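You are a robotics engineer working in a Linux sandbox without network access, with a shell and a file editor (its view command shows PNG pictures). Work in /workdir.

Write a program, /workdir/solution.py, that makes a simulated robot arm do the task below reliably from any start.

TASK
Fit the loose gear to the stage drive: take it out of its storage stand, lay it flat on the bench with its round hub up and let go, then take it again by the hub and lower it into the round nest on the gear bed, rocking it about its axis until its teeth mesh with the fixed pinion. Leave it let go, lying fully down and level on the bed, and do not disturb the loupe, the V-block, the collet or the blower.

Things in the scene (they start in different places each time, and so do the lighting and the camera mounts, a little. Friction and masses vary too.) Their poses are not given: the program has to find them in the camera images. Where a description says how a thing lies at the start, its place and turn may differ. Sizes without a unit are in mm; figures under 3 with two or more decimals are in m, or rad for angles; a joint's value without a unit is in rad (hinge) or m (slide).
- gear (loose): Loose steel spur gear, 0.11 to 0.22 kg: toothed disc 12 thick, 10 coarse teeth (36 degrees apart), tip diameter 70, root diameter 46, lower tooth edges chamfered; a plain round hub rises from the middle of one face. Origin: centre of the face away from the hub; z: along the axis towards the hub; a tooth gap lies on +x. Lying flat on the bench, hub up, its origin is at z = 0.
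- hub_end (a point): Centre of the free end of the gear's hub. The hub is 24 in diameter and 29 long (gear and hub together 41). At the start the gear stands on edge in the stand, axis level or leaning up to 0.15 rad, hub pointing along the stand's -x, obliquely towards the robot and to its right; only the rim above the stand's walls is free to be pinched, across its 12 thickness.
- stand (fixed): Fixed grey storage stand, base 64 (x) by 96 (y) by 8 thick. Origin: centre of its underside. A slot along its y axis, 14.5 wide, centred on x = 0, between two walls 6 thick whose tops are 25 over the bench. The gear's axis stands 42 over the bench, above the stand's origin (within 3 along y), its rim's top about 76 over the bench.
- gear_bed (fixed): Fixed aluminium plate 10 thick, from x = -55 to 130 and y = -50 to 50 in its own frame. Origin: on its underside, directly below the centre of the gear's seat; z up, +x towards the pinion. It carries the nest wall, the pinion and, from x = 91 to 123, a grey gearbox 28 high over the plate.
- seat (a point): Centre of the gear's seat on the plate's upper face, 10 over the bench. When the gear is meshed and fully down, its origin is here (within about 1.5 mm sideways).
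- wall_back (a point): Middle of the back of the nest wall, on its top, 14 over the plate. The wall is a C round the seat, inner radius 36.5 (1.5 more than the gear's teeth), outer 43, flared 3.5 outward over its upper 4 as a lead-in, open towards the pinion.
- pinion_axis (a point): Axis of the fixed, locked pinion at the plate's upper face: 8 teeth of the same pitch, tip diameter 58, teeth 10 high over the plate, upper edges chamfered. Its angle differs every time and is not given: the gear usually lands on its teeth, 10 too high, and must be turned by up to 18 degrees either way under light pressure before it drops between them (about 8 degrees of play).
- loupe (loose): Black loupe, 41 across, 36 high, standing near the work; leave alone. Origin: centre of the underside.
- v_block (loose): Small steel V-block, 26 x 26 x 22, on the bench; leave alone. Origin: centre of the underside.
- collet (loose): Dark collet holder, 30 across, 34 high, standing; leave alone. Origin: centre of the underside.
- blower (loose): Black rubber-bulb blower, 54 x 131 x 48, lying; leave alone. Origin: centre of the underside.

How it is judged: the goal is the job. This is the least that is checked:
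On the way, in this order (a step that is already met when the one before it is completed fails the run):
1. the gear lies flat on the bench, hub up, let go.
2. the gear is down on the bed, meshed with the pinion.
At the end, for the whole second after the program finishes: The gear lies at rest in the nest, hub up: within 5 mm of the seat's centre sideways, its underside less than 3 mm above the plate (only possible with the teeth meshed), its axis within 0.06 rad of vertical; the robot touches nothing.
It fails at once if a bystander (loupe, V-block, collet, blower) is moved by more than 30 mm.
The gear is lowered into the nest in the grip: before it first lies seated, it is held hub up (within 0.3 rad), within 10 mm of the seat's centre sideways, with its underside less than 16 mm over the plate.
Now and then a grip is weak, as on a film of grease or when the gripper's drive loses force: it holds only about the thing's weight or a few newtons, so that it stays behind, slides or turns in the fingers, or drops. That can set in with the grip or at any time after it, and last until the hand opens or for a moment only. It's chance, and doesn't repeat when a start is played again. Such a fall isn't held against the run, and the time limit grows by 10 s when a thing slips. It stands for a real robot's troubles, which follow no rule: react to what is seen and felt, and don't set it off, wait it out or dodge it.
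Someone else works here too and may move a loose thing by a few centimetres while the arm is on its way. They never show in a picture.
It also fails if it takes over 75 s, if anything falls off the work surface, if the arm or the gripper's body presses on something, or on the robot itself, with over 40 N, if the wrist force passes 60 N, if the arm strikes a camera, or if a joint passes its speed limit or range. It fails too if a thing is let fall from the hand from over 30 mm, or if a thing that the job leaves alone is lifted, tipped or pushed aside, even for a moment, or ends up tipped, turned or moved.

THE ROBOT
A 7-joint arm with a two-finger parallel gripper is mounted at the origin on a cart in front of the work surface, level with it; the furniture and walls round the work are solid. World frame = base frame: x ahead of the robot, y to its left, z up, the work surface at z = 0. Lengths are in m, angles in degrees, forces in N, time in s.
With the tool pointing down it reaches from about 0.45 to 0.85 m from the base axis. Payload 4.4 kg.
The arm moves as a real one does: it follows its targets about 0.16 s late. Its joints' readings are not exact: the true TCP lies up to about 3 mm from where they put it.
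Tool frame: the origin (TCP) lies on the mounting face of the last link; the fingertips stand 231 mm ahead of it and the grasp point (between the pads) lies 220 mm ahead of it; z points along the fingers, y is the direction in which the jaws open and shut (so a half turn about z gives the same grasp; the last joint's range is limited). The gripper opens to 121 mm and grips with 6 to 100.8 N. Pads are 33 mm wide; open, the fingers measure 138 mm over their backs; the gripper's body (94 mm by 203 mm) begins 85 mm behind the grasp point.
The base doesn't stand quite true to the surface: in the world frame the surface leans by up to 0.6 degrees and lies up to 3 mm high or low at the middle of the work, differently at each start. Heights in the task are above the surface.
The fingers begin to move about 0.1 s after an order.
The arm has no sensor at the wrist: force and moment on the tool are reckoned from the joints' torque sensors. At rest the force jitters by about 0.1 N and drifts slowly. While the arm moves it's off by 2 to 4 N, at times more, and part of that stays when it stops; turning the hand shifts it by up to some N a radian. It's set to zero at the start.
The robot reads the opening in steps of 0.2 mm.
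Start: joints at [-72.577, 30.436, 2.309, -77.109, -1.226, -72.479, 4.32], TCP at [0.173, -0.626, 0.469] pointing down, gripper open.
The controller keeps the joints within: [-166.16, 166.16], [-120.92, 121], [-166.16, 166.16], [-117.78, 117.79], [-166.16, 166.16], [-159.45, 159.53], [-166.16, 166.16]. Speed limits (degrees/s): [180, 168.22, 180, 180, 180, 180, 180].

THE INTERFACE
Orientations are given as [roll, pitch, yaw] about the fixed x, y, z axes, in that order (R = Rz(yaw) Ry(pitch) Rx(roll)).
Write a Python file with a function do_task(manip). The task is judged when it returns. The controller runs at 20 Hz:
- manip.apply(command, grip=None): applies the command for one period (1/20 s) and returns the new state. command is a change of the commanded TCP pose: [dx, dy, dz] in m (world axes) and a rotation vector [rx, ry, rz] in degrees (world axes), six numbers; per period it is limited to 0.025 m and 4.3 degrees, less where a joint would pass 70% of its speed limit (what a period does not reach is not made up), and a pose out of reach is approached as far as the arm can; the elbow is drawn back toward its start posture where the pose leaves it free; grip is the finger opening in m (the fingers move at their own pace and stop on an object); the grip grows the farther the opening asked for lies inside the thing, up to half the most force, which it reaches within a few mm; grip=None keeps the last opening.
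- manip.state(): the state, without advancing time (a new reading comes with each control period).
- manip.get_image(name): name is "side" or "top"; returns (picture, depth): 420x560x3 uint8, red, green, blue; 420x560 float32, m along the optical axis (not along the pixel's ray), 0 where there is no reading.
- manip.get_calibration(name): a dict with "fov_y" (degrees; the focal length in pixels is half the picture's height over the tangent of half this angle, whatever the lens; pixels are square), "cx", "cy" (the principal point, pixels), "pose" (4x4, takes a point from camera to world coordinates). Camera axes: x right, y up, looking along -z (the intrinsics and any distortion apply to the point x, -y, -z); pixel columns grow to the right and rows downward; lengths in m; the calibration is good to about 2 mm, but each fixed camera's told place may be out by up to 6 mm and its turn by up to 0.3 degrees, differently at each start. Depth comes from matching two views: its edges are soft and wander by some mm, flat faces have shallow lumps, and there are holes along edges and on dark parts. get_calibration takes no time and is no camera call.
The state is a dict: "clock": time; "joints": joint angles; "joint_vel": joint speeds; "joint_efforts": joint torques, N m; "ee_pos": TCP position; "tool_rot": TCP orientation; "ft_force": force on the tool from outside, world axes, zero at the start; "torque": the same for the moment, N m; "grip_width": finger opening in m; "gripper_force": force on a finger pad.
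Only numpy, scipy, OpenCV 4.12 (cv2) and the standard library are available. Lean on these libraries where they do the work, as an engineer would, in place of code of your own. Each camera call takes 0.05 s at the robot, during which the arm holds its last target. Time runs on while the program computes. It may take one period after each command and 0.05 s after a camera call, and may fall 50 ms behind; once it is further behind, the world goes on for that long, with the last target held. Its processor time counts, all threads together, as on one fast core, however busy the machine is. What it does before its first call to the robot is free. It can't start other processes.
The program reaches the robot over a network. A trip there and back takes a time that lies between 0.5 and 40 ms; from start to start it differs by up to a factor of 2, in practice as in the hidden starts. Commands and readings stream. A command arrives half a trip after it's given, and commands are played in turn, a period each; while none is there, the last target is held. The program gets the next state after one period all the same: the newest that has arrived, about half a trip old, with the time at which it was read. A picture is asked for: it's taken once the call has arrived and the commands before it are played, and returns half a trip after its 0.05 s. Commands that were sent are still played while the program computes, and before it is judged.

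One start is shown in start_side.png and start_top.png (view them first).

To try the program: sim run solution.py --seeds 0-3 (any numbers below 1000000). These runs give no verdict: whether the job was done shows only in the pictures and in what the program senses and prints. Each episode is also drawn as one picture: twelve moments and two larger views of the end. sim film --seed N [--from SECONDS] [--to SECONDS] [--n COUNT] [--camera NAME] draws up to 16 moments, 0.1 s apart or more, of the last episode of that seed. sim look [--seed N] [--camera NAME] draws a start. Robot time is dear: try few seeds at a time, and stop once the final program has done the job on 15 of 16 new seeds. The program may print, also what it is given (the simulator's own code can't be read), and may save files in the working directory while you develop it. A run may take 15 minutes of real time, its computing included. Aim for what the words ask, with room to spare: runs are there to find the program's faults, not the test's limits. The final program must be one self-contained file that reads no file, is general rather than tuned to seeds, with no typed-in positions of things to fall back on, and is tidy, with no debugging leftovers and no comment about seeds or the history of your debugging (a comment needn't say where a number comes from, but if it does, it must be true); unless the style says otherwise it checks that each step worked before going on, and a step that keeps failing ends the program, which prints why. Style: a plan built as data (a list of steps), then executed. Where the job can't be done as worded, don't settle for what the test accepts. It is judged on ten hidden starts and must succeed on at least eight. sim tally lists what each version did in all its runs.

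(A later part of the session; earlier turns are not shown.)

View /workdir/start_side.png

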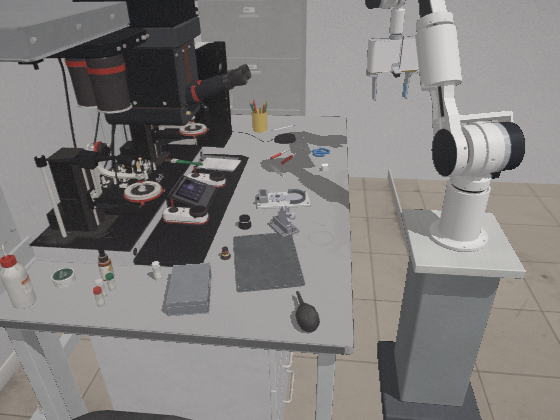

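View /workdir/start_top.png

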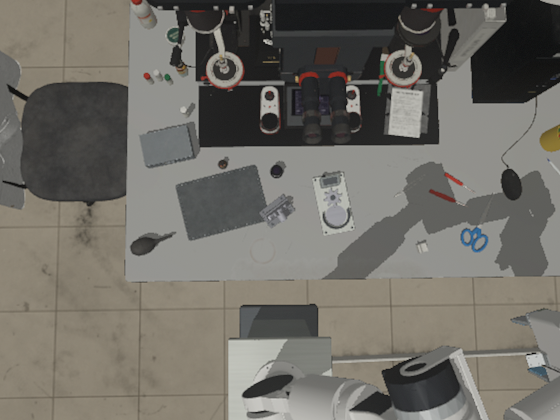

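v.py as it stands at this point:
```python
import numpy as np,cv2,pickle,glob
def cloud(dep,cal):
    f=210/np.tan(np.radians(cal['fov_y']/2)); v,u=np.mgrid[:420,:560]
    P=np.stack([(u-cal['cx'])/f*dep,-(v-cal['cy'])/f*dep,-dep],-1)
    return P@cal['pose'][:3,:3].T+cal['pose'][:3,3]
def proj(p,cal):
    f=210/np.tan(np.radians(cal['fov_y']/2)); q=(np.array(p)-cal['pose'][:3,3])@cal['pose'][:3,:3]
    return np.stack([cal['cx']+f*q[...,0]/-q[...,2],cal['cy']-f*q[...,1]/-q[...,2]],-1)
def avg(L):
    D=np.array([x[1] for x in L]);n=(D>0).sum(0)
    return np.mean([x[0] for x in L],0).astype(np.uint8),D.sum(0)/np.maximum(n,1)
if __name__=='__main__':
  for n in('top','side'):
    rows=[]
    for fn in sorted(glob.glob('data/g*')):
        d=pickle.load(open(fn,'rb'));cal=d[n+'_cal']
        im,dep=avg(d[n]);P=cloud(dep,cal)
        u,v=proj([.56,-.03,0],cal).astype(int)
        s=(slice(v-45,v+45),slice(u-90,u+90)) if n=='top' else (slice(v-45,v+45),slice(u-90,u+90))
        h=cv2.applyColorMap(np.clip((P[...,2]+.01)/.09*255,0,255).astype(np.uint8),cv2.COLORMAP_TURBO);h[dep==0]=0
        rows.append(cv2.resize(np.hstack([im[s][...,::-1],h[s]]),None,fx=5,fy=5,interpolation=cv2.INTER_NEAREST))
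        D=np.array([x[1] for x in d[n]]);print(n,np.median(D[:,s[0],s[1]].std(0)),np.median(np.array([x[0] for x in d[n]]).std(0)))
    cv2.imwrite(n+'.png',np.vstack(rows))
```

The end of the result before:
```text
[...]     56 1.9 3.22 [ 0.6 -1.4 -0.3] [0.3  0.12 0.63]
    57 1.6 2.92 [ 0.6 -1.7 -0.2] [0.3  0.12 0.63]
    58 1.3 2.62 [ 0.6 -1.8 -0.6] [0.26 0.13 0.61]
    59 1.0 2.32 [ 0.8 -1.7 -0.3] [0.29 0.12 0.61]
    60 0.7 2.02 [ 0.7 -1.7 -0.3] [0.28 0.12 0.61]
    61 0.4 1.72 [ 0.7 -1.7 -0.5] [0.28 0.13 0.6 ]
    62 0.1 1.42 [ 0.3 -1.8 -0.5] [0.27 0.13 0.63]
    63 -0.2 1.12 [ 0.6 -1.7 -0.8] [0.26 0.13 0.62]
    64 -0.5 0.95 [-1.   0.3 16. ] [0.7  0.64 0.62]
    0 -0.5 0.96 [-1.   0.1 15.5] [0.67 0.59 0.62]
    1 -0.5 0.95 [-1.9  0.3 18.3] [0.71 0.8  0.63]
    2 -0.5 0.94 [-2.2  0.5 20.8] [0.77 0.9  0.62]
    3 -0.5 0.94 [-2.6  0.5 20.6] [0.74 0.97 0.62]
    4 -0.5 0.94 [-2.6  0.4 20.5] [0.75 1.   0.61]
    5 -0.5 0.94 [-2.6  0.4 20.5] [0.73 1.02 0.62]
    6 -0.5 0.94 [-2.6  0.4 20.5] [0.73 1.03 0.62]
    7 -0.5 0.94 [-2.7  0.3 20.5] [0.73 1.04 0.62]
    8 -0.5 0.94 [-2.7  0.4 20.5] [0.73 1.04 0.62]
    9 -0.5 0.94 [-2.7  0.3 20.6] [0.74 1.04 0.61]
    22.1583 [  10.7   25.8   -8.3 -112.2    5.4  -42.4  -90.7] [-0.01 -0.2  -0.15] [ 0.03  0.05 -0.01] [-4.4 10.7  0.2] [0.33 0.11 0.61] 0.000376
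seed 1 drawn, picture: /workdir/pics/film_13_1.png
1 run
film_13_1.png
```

```bash
cd /workdir; cat > fit.py <<'E'
from v import *
from scipy.spatial.transform import Rotation as Ro
from scipy.optimize import least_squares
import itertools
log,imgs,ct,cs=pickle.load(open('logs/exp1.pkl','rb'))
S=[l[0] for l in log[::6]]
Q=np.radians([s['joints'] for s in S]);Pm=np.array([s['ee_pos'] for s in S]);Rm=Ro.from_euler('xyz',[s['tool_rot'] for s in S],degrees=True)
def fk(Q,sg,off):
    R=Ro.identity(len(Q));p=np.zeros((len(Q),3))
    for i in range(7):
        p=p+R.apply(off[i]);R=R*Ro.from_euler('zy'[i%2],sg[i]*Q[:,i])
    return p+R.apply(off[7]),R
best=[]
for sg in itertools.product([1,-1],repeat=7):
    p,R=fk(Q,sg,np.zeros((8,3)));D=R.inv()*Rm;best.append(((D*D.mean().inv()).magnitude().mean(),sg,D.mean().as_euler('xyz',degrees=True)))
best.sort(key=lambda x:x[0]);print(best[:2]);sg=best[0][1]
def mk(x):
    o=np.zeros((8,3));o[1]=[x[0],x[1],x[2]];o[3]=[x[3],x[4],x[5]];o[4]=[x[6],0,0];o[5]=[0,x[7],x[8]];o[6]=[x[9],0,0];o[7]=[0,0,x[10]];return o
r=least_squares(lambda x:(fk(Q,sg,mk(x))[0]-Pm).ravel(),np.zeros(11));print(mk(r.x).round(4),np.abs(r.fun).max())
o=[]
for s,t,sd in imgs[1:5]:
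    o.append(np.vstack([cv2.resize(t[0][130:330,180:380,::-1],None,fx=2.25,fy=2.25),cv2.resize(sd[0][60:260,200:400,::-1],None,fx=2.25,fy=2.25)]))
cv2.imwrite('a.png',np.hstack(o))
print([round(l[0]['grip_width']*1e3,1) for l in log[60:85]])
E
python3 fit.py
```

View /workdir/a.png

View /workdir/pics/film_13_1.png

```text
[(np.float64(5.34017954970139e-16), (1, 1, 1, -1, 1, -1, 1), array([2.54444375e-14, 0.00000000e+00, 1.80000000e+02])), (np.float64(0.3181864659226139), (1, 1, -1, -1, 1, -1, 1), array([   1.20703071,   -5.30322944, -173.98767595]))]
[[ 0.      0.      0.    ]
 [ 0.      0.0827  0.287 ]
 [ 0.      0.      0.    ]
 [-0.     -0.0703  0.521 ]
 [-0.      0.      0.    ]
 [ 0.     -0.0504  0.4001]
 [-0.      0.      0.    ]
 [ 0.      0.      0.1448]] 4.440892098500626e-16
[121.1, 121.1, 119.9, 114.5, 107.2, 99.3, 91.2, 82.9, 74.6, 66.4, 58.1, 50.0, 43.6, 41.2, 40.4, 40.2, 40.0, 40.0, 40.0, 40.0, 40.0, 40.0, 40.0, 40.0, 40.0]
```

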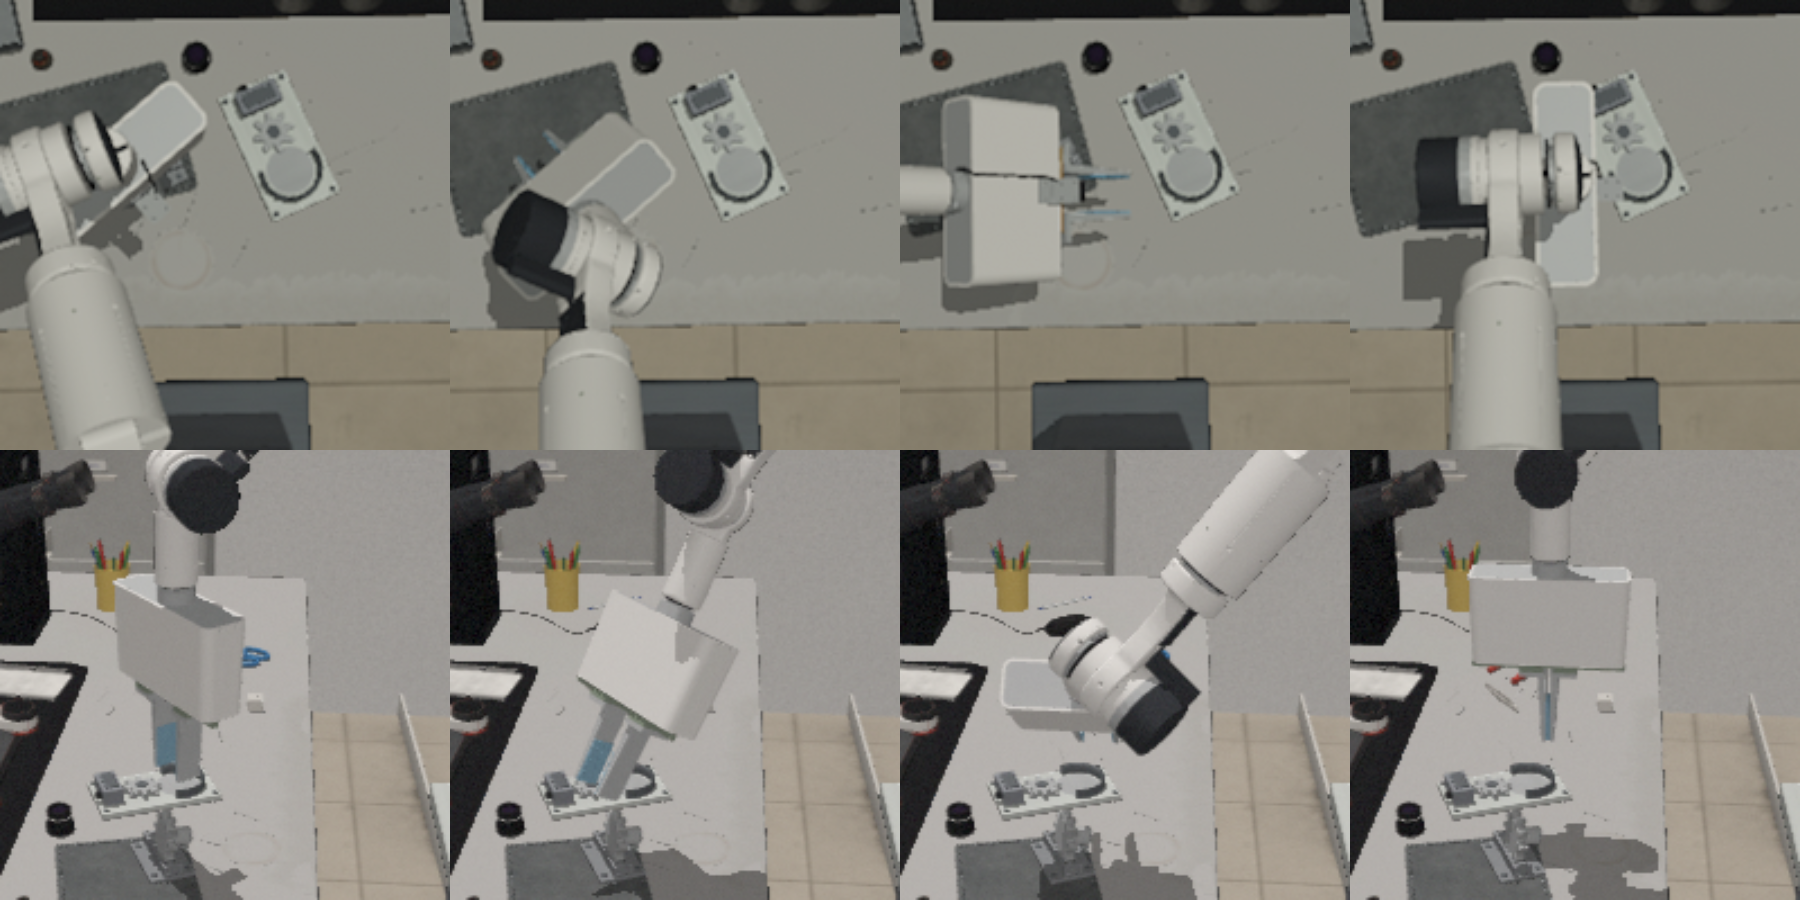

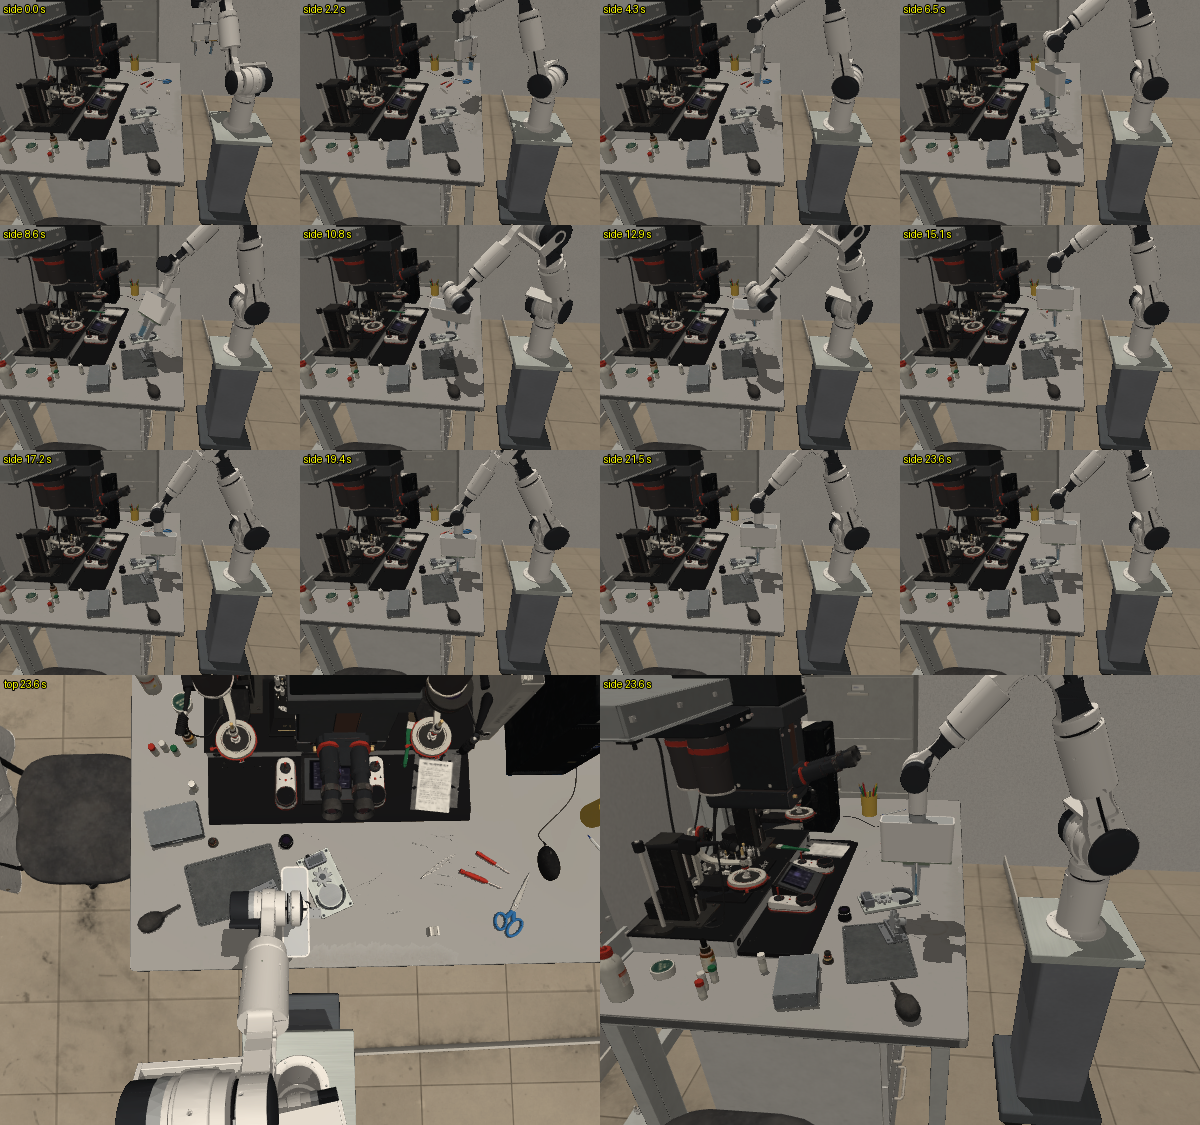

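```bash
cd /workdir; cat > v3.py <<'E'
from v import *
from scipy.spatial.transform import Rotation as Ro
log,imgs,ct,cs=pickle.load(open('logs/exp1.pkl','rb'))
o=[]
for k in(0,1,4,5):
    s,t,sd=imgs[k];R=Ro.from_euler('xyz',s['tool_rot'],degrees=True)
    P=R.inv().apply((cloud(t[1],ct)-s['ee_pos']).reshape(-1,3))
    m=(abs(P[:,0])<.035)&(abs(abs(P[:,1])-.07)<.02)&(abs(P[:,2])<.05);print(np.percentile(P[m,2],[10,50,90]))
    z=np.median(P[m,2])
    X,Y=np.meshgrid(np.arange(-.075,.075,.0004),np.arange(-.13,.13,.0004))
    uv=proj(R.apply(np.stack([X,Y,0*X+z],-1).reshape(-1,3))+s['ee_pos'],ct).reshape(*X.shape,2).astype(np.float32)
    a=cv2.remap(t[0][...,::-1],uv[...,0],uv[...,1],cv2.INTER_CUBIC)
    h=cv2.remap(P[:,2].reshape(420,560).astype(np.float32),uv[...,0],uv[...,1],0)
    o.append(np.vstack([a,cv2.applyColorMap(np.clip((.06-h)/.08*255,0,255).astype(np.uint8),cv2.COLORMAP_TURBO)]))
cv2.imwrite('a.png',np.hstack(o))
s,t,sd=imgs[4];R=Ro.from_euler('xyz',s['tool_rot'],degrees=True)
o=[]
for k in(4,5,6):
    s,t,sd=imgs[k];R=Ro.from_euler('xyz',s['tool_rot'],degrees=True)
    Y,Z=np.meshgrid(np.arange(-.13,.13,.0005),np.arange(-.03,.26,.0005))
    uv=proj(R.apply(np.stack([0*Y+(.047 if k==4 else .016),Y,Z],-1).reshape(-1,3))+s['ee_pos'],cs).reshape(*Y.shape,2).astype(np.float32)
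    o.append(cv2.remap(sd[0][...,::-1],uv[...,0],uv[...,1],cv2.INTER_CUBIC))
cv2.imwrite('b.png',np.hstack(o))
d=pickle.load(open(glob.glob('data/g0*')[0],'rb'));D=np.array([x[1] for x in d['top']])[:,235:265,150:300]
D=np.array([cv2.GaussianBlur(x,(0,0),3) for x in D]);print('temporal lump',D.std(0).mean());M=D.mean(0);v,u=np.mgrid[:30,:150];A=np.c_[u.ravel(),v.ravel(),np.ones(u.size)];print('static',(M.ravel()-A@np.linalg.lstsq(A,M.ravel())[0]).std())
E
python3 v3.py; sim look --seed 1 --camera closeup
```

View /workdir/a.png

View /workdir/b.png

```text
[0.00146552 0.00411195 0.00655344]
[-9.13235850e-05  2.83438078e-03  1.03493449e-02]
[0.00024473 0.00271532 0.00568298]
[-1.87991005e-05  3.10055740e-03  7.02986119e-03]
temporal lump 0.006685426
static 0.0034738992405954805
refused: cameras: side, top
```

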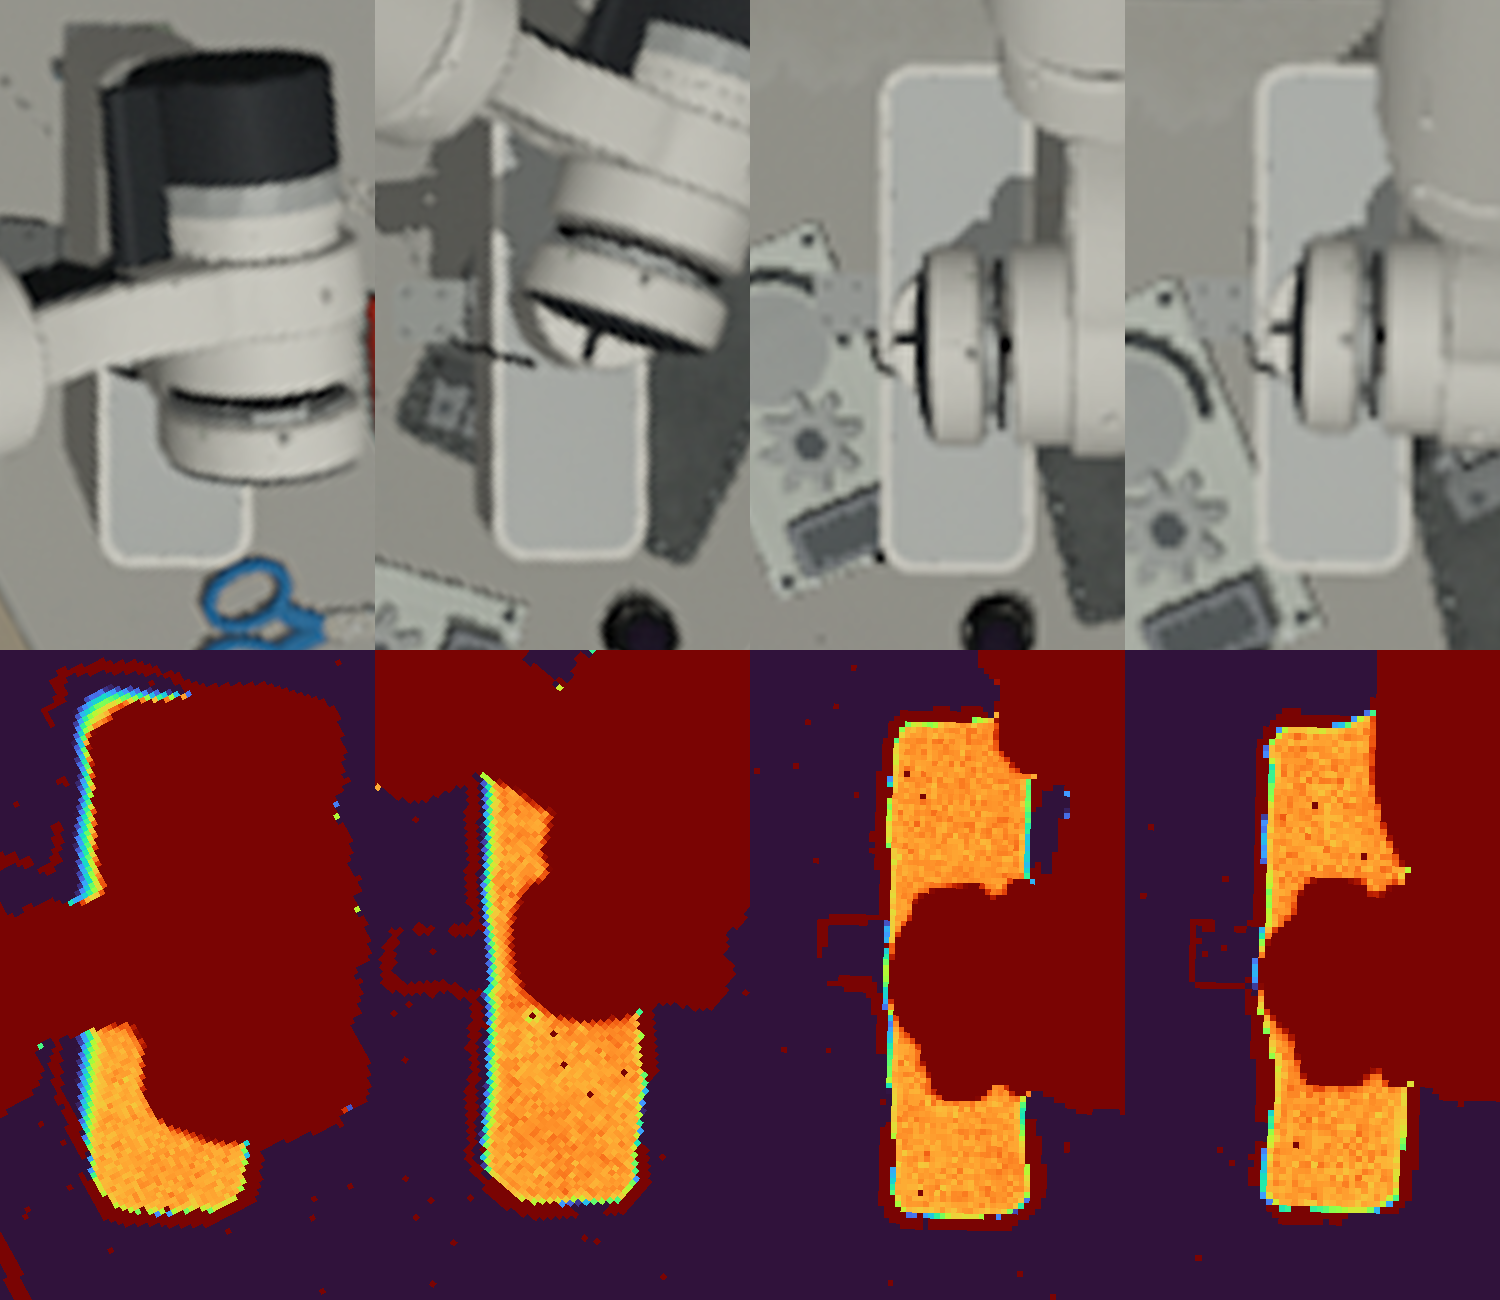

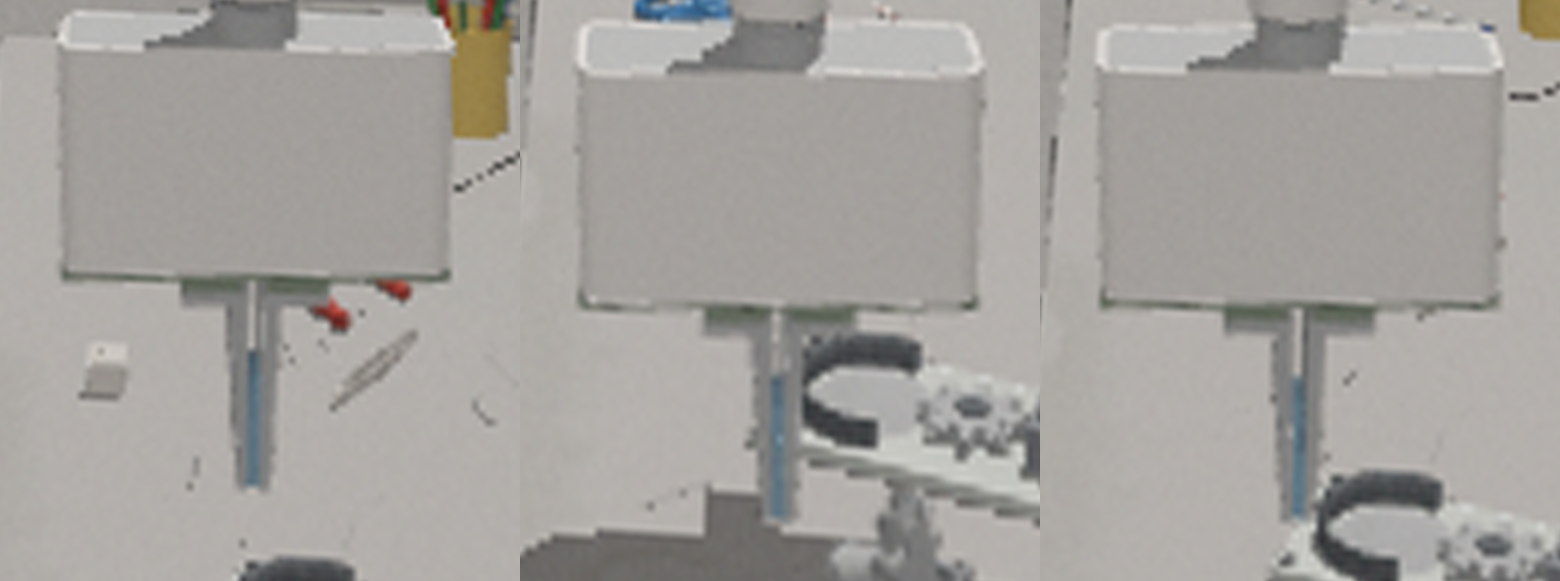

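```bash
cd /workdir; cat > p1.py <<'E'
from v import *
from scipy.optimize import least_squares
from scipy.ndimage import map_coordinates
import time
def load():
    return [pickle.load(open(fn,'rb')) for fn in sorted(glob.glob('data/g*'),key=lambda s:int(s[6:].split('_')[0]))]
def rot(a): return np.array([[np.cos(a),-np.sin(a)],[np.sin(a),np.cos(a)]])
g=np.arange(-150,151)*1e-3;X,Y=np.meshgrid(g,g,indexing='ij');r=np.hypot(X,Y)
box=lambda x0,x1,y:(X>=x0-1e-6)&(X<=x1+1e-6)&(abs(Y)<=y+1e-6)
bed=np.max([box(-.055,.13,.05)*.01,box(.091,.123,.028)*.038,((r>.0365)&(r<.043)&(X<.012))*.024,(np.hypot(X-.053,Y)<.023)*.02],0)
st=np.max([box(-.032,.032,.048)*.008,box(-.013,.013,.04)*.025,box(-.006,.006,.033)*(.042+np.sqrt(np.maximum(0,.033**2-Y**2))),box(-.035,0,.012)*(.042+np.sqrt(np.maximum(0,.012**2-Y**2)))],0)
def find(P,T,rad):
    T=cv2.GaussianBlur(T,(0,0),2.5).astype(np.float32)
    H=np.zeros((190,320),np.float32);i=((P[:,0]-.25)/.004+.5).astype(int);j=((P[:,1]+.64)/.004+.5).astype(int);np.maximum.at(H,(i,j),P[:,2])
    best=(-1,)
    n=int(rad/.004);L=np.stack(np.mgrid[-n:n+1,-n:n+1],-1)*.004
    for a in np.radians(np.arange(0,360,10)):
        t=map_coordinates(T,np.moveaxis(L@rot(a)*1e3+150,-1,0),order=1)
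        s=cv2.matchTemplate(H,t,cv2.TM_CCOEFF_NORMED);k=np.unravel_index(s.argmax(),s.shape)
        if s[k]>best[0]:best=(s[k],(k[0]+n)*.004+.25,(k[1]+n)*.004-.64,a)
    Q=P[np.hypot(*(P[:,:2]-best[1:3]).T)<rad]
    f=lambda p:Q[:,2]-p[3]-map_coordinates(T,((Q[:,:2]-p[:2])@rot(p[2])*1e3+150).T,order=1)
    r=least_squares(f,[*best[1:],0],loss='soft_l1',f_scale=.003,x_scale=[1,1,20,1]);return best[0],r.x
if __name__=='__main__':
  acc={0:[],1:[]};col={0:[],1:[]}
  for d in load():
    im,dep=avg(d['top']);P=cloud(dep,d['top_cal'])[dep>0];P=P[(P[:,0]>.36)&(P[:,0]<.74)&(abs(P[:,1])<.48)&(P[:,2]<.12)]
    A=np.c_[P[:,:2],np.ones(len(P))];k=abs(P[:,2]-np.median(P[:,2]))<.01
    for _ in range(4):c=np.linalg.lstsq(A[k],P[k,2])[0];k=abs(P[:,2]-A@c)<.004
    P[:,2]-=A@c
    out=[]
    for n,(T,rad) in enumerate(((bed,.14),(st,.06))):
        s,p=find(P,T,rad);out+=[s,*p[:2],np.degrees(p[2]),p[3]*1e3]
        acc[n].append(np.c_[(P[:,:2]-p[:2])@rot(p[2]),P[:,2]-p[3]])
        W=np.stack([X,Y],-1)@rot(p[2]).T+p[:2];W=np.dstack([W,W@c[:2]+c[2]+.02]);uv=proj(W,d['top_cal']).astype(np.float32)
        col[n].append(cv2.remap(im[...,::-1],uv[...,0],uv[...,1],cv2.INTER_CUBIC))
    print(np.round(out,3),np.degrees(c[:2]).round(2),P[k,2].std().round(4))
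  o=[]
  for n in(0,1):
    Q=np.vstack(acc[n]);Q=Q[(abs(Q[:,:2])<.15).all(1)];i=np.round(Q[:,:2]*1e3+150).astype(int);S=np.zeros((301,301));N=S.copy();np.add.at(S,tuple(i.T),Q[:,2]);np.add.at(N,tuple(i.T),1)
    H=cv2.GaussianBlur(S,(0,0),.8)/(cv2.GaussianBlur(N,(0,0),.8)+1e-9)
    np.set_printoptions(linewidth=200,suppress=True)
    if n==0: print((H[90:290:2,150]*1e3).round());print((H[257,100:200:2]*1e3).round())
    else:
        print((H[106:190:2,150]*1e3).round());print((H[106:190:2,188]*1e3).round());print((H[161,96:206:2]*1e3).round());print((H[150,96:206:2]*1e3).round());print((H[128,96:206:2]*1e3).round())
    a=np.hstack([cv2.applyColorMap(np.clip(H/(.04,.08)[n]*255,0,255).astype(np.uint8),cv2.COLORMAP_TURBO),np.mean(col[n],0).astype(np.uint8)])
    o.append(cv2.resize(a[80:] if n==0 else a[90:210],None,fx=3,fy=3))
  cv2.imwrite('a.png',np.vstack(o))
E
python3 p1.py
```

View /workdir/a.png

```text
[ 0.96   0.536 -0.092 23.682 -0.048  1.     0.886 -0.092 10.     0.   ] [-0.56  0.21] 0.0017
[ 0.964  0.493 -0.114  1.069 -0.301  1.     0.942 -0.08  80.     0.   ] [0.29 0.56] 0.0016
[ 9.69000e-01  4.89000e-01 -1.98000e-01  3.39002e+02  8.70000e-02
  1.00000e+00  6.58000e-01  5.40000e-01  0.00000e+00  0.00000e+00] [0.   0.37] 0.0017
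[ 9.450e-01  5.280e-01 -1.780e-01  4.636e+00  5.800e-02  1.000e+00
  7.980e-01  4.960e-01  1.300e+02  0.000e+00] [ 0.47 -0.  ] 0.0017
[ 0.964  0.512 -0.208 -0.387 -0.001  1.     0.806 -0.156  0.     0.   ] [-0.55 -0.01] 0.0016
[ 9.11000e-01  4.03000e-01 -3.15000e-01  3.52783e+02  2.05000e-01
  9.12000e-01  4.95000e-01  2.07000e-01  4.74590e+01  1.22000e-01] [-0.35  0.  ] 0.0016
[ 9.54000e-01  4.34000e-01 -2.01000e-01  3.44569e+02 -4.70000e-02
  1.00000e+00  9.22000e-01 -1.88000e-01  0.00000e+00  0.00000e+00] [-0.07  0.53] 0.0016
[ 0.962  0.457 -0.179 -2.401 -0.067  1.     0.938 -0.336 10.     0.   ] [0.54 0.57] 0.0016
[ 9.64000e-01  4.90000e-01 -1.75000e-01  3.41605e+02 -3.60000e-02
  1.00000e+00  5.90000e-01  5.79000e-01  1.57700e+00 -5.02400e+00] [-0.44  0.56] 0.0016
[ 0.942  0.537 -0.282 20.181  0.071  1.     0.798  0.516  0.     0.   ] [-0.24  0.04] 0.0017
[ 9.23000e-01  4.16000e-01 -2.79000e-01  3.36356e+02  3.07000e-01
  9.40000e-01  7.98000e-01  5.00000e-01  0.00000e+00  0.00000e+00] [ 0.07 -0.17] 0.0016
[ 9.5000e-01  4.7100e-01 -2.3300e-01  1.5105e+01 -2.8000e-02  9.5500e-01
  8.2600e-01 -3.8800e-01  2.2000e+02  0.0000e+00] [-0.34 -0.18] 0.0017
[ 2.  3.  6.  8.  9. 10. 12. 16. 17. 18. 19. 17. 14. 13. 11. 10. 11. 10. 10. 11. 11. 10. 10. 11. 10. 10. 10. 11. 11. 10. 11. 10. 10. 10. 11. 10. 10. 11. 10. 10. 10. 11. 11. 11. 12. 13. 14. 15. 17.
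 19. 19. 20. 21. 21. 22. 22. 22. 23. 22. 21. 21. 22. 21. 20. 20. 20. 18. 17. 16. 14. 13. 11. 12. 12. 15. 23. 28. 33. 36. 38. 39. 38. 40. 38. 39. 39. 38. 38. 37. 34. 32. 26. 21. 17. 11.  8.  3.  3.
  1.  1.]
[ 5.  7.  9.  9. 10. 10. 12. 13. 17. 21. 24. 30. 32. 35. 36. 38. 38. 38. 39. 38. 38. 39. 38. 38. 39. 39. 39. 39. 38. 39. 39. 39. 39. 39. 39. 39. 37. 37. 34. 31. 24. 15. 13. 10.  9. 10. 10. 10.  9.
  7.]
[-1. -1. -1.  1. 12. 25. 42. 47. 46. 47. 48. 48. 48. 48. 49. 52. 57. 63. 64. 64. 62. 60. 53. 41. 41. 31. 26. 25. 20. 17. 12. 12.  8.  5.  5.  6.  6.  6.  5.  3.  2.  2.]
[ 2. -0. -1. -1.  0.  1.  1.  3.  6.  8.  7.  7.  9.  9.  9. 11. 14. 19. 25. 27. 27. 31. 27. 30. 25. 28. 26. 21. 21. 18. 13. 10.  7.  9.  9.  8.  7.  6.  4.  5.  3.  2.]
[ 1.  6.  9. 15. 19. 20. 18. 17. 19. 19. 19. 20. 21. 22. 21. 19. 19. 22. 22. 21. 21. 21. 21. 21. 22. 22. 22. 22. 22. 22. 21. 21. 20. 20. 21. 22. 22. 21. 21. 18. 18. 20. 21. 19. 19. 21. 21. 22. 21.
 18. 15. 11.  7.  4.  3.]
[ 7.  8. 10. 17. 17. 19. 18. 19. 21. 25. 40. 41. 42. 47. 47. 49. 49. 49. 49. 50. 51. 53. 56. 58. 54. 54. 53. 53. 55. 55. 56. 56. 58. 58. 52. 52. 51. 51. 52. 53. 53. 47. 47. 47. 37. 34. 27. 23. 17.
 15.  9.  5.  4.  3. -2.]
[ 2.  1.  4.  7.  8.  8.  7.  8.  7.  6.  6.  7.  7.  6.  7.  5.  5.  7. 10. 11. 16. 31. 36. 44. 46. 46. 48. 48. 46. 43. 35. 34. 19. 12. 11.  8.  8.  8. 10.  8.  9.  8.  8.  9.  8.  8.  7.  7.  7.
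  4.  3.  2.  2.  2.  2.]
```

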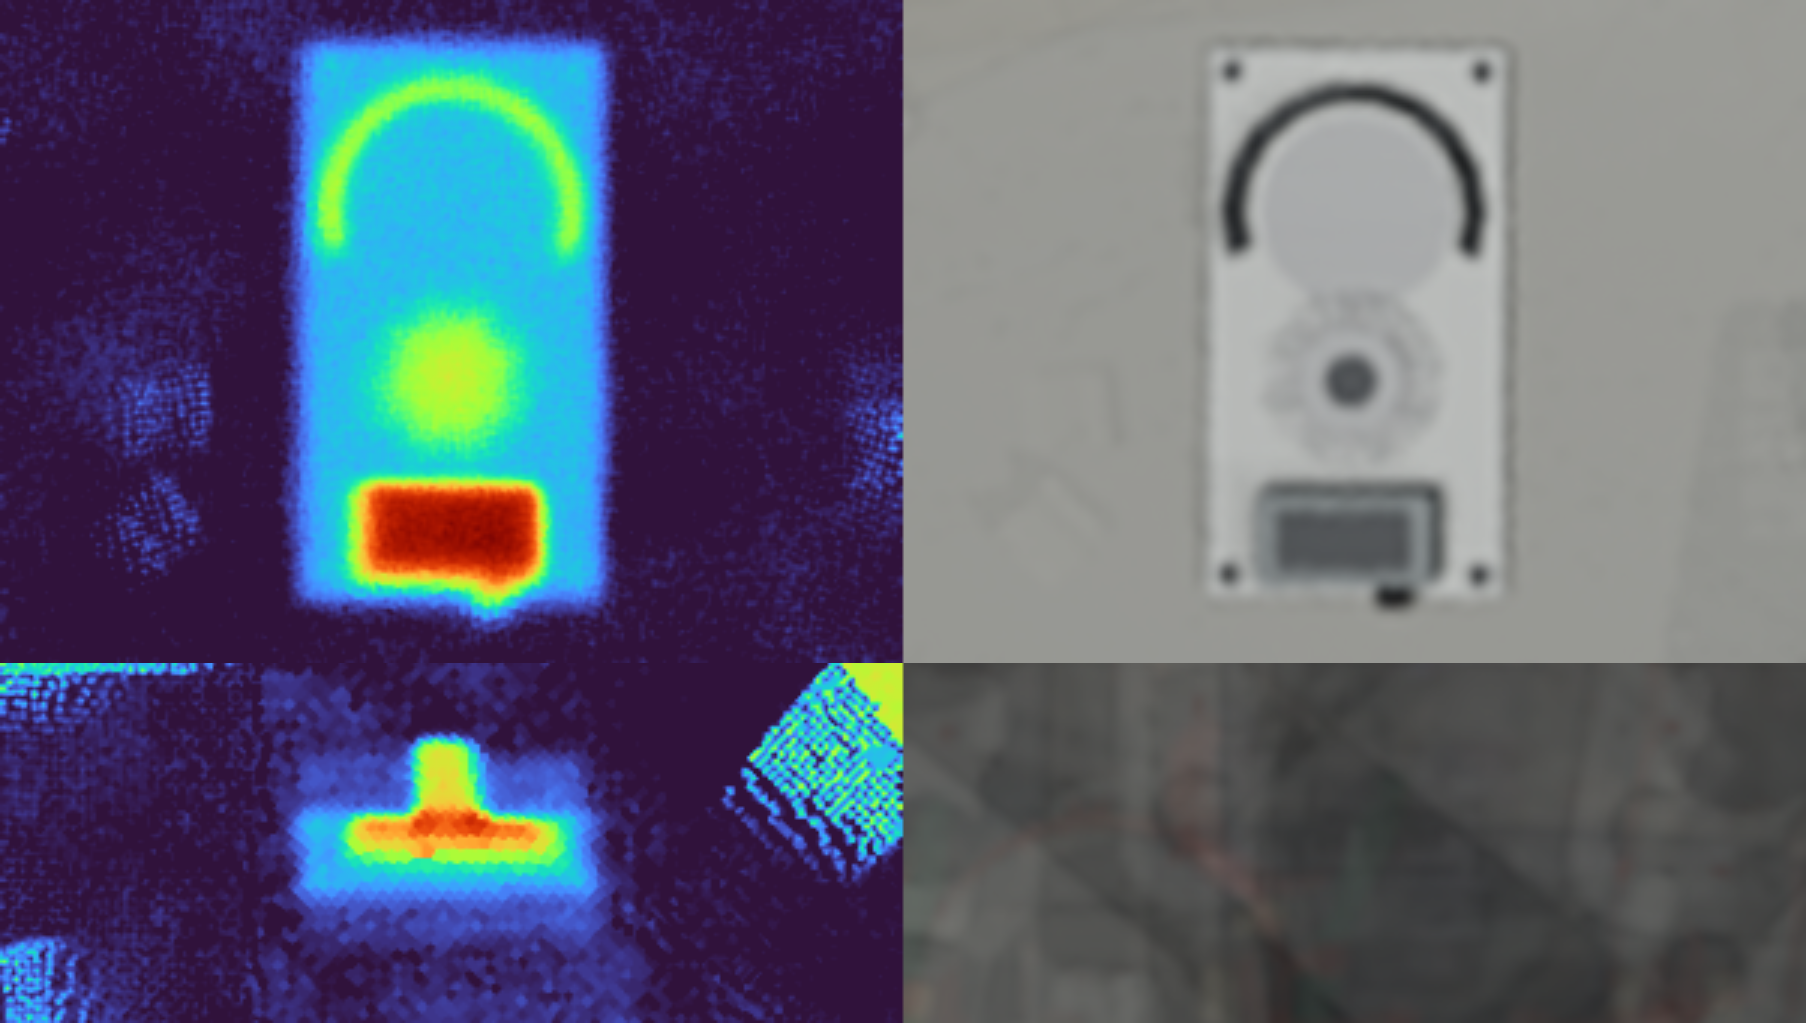

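```bash
cd /workdir; python3 - <<'E'
s=open('p1.py').read()
s=s.replace("s=cv2.matchTemplate(H,t,cv2.TM_CCOEFF_NORMED);","s=1-cv2.matchTemplate(H,t,cv2.TM_SQDIFF)/(t*t).sum();").replace("X-.053","X-.055").replace("  acc={0","  np.set_printoptions(linewidth=200,suppress=True)\n  acc={0").replace("box(-.013,.013,.04)","box(-.013,.013,.048)")
open('p1.py','w').write(s)
E
python3 p1.py
```

View /workdir/a.png

```text
[ 0.925  0.536 -0.092 23.654 -0.049  0.929  0.534  0.103 24.343 -0.417] [-0.56  0.21] 0.0017
[ 0.937  0.493 -0.114  0.873 -0.303  0.874  0.571  0.218 71.634  0.43 ] [0.29 0.56] 0.0016
[  0.937   0.489  -0.198 339.002   0.095   0.852   0.605   0.261  60.871   0.51 ] [0.   0.37] 0.0017
[ 0.898  0.528 -0.178  4.641  0.056  0.865  0.59   0.188 46.489  1.059] [ 0.47 -0.  ] 0.0017
[ 0.93   0.512 -0.208 -0.401  0.001  0.868  0.614  0.158 28.019  1.073] [-0.55 -0.01] 0.0016
[  0.845   0.403  -0.315 352.784   0.21    0.879   0.495   0.207  47.406  -0.392] [-0.35  0.  ] 0.0016
[  0.918   0.434  -0.201 344.574  -0.047   0.891   0.564   0.17   50.399   1.164] [-0.07  0.53] 0.0016
[ 0.93   0.457 -0.179 -2.361 -0.07   0.939  0.564  0.13  71.033  0.641] [0.54 0.57] 0.0016
[  0.937   0.49   -0.175 341.612  -0.037   0.901   0.554   0.146  13.122   1.307] [-0.44  0.56] 0.0016
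[ 0.889  0.537 -0.282 20.189  0.07   0.911  0.49   0.229 27.102  0.084] [-0.24  0.04] 0.0017
[  0.853   0.416  -0.279 336.357   0.306   0.888   0.544   0.233  28.928   0.554] [ 0.07 -0.17] 0.0016
[ 0.911  0.471 -0.233 15.078 -0.029  0.904  0.525  0.234 15.887  1.029] [-0.34 -0.18] 0.0017
[ 2.  3.  5.  8.  9. 10. 12. 15. 17. 18. 19. 18. 14. 13. 11. 10. 11. 10. 10. 11. 10. 11. 10. 11. 10. 10. 10. 11. 11. 10. 11. 10. 10. 10. 10. 10. 10. 11. 10. 10. 10. 11. 11. 11. 12. 13. 14. 15. 17.
 19. 19. 20. 21. 21. 22. 22. 22. 22. 23. 21. 21. 22. 21. 20. 20. 19. 18. 17. 16. 14. 14. 11. 12. 12. 15. 22. 28. 33. 36. 38. 39. 38. 39. 38. 39. 39. 38. 38. 37. 34. 32. 26. 21. 18. 10.  8.  4.  2.
  2.  1.]
[ 5.  7.  8.  9. 10. 10. 12. 13. 18. 21. 24. 30. 32. 35. 36. 38. 38. 38. 39. 38. 38. 39. 38. 38. 39. 39. 39. 39. 38. 38. 39. 39. 39. 39. 39. 39. 37. 37. 34. 31. 24. 15. 13. 10.  9. 10. 10. 10.  9.
  7.]
[ 0.  1.  1.  6. 21. 34. 44. 47. 47. 48. 49. 49. 49. 50. 51. 53. 57. 63. 65. 66. 63. 62. 57. 50. 44. 38. 30. 27. 24. 20. 17. 14. 11.  9.  8.  8.  8.  7.  6.  5.  3.  3.]
[ 1.  0.  1.  2.  1.  2.  2.  4.  5.  7.  6.  8.  7.  8.  9. 12. 15. 19. 23. 24. 26. 27. 25. 25. 26. 25. 23. 22. 22. 19. 15. 13. 10.  8.  8.  7.  7.  7.  6.  4.  3.  2.]
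[ 2.  3.  7.  9. 15. 20. 21. 21. 21. 21. 23. 23. 24. 23. 24. 24. 23. 24. 23. 23. 23. 25. 24. 25. 25. 25. 26. 25. 24. 25. 25. 24. 24. 24. 24. 24. 25. 25. 24. 25. 23. 24. 23. 23. 22. 22. 22. 22. 21.
 19. 15. 11.  7.  4.  3.]
[ 3.  3.  4.  9. 13. 15. 19. 21. 24. 28. 37. 45. 49. 51. 53. 52. 52. 52. 52. 53. 55. 55. 55. 57. 57. 55. 56. 57. 54. 59. 58. 58. 59. 57. 55. 54. 53. 53. 52. 53. 51. 50. 47. 43. 36. 32. 25. 22. 18.
 17. 11.  7.  4.  3.  3.]
[ 1.  2.  2.  4.  6.  6.  7.  7.  7.  7.  7.  7.  7.  7.  7.  8.  8.  7.  8. 12. 18. 27. 38. 45. 47. 48. 49. 49. 50. 48. 44. 40. 33. 26. 16. 11.  8.  7.  7.  7.  7.  8.  7.  8.  8.  8.  8.  8.  7.
  6.  6.  4.  3.  2.  1.]
```

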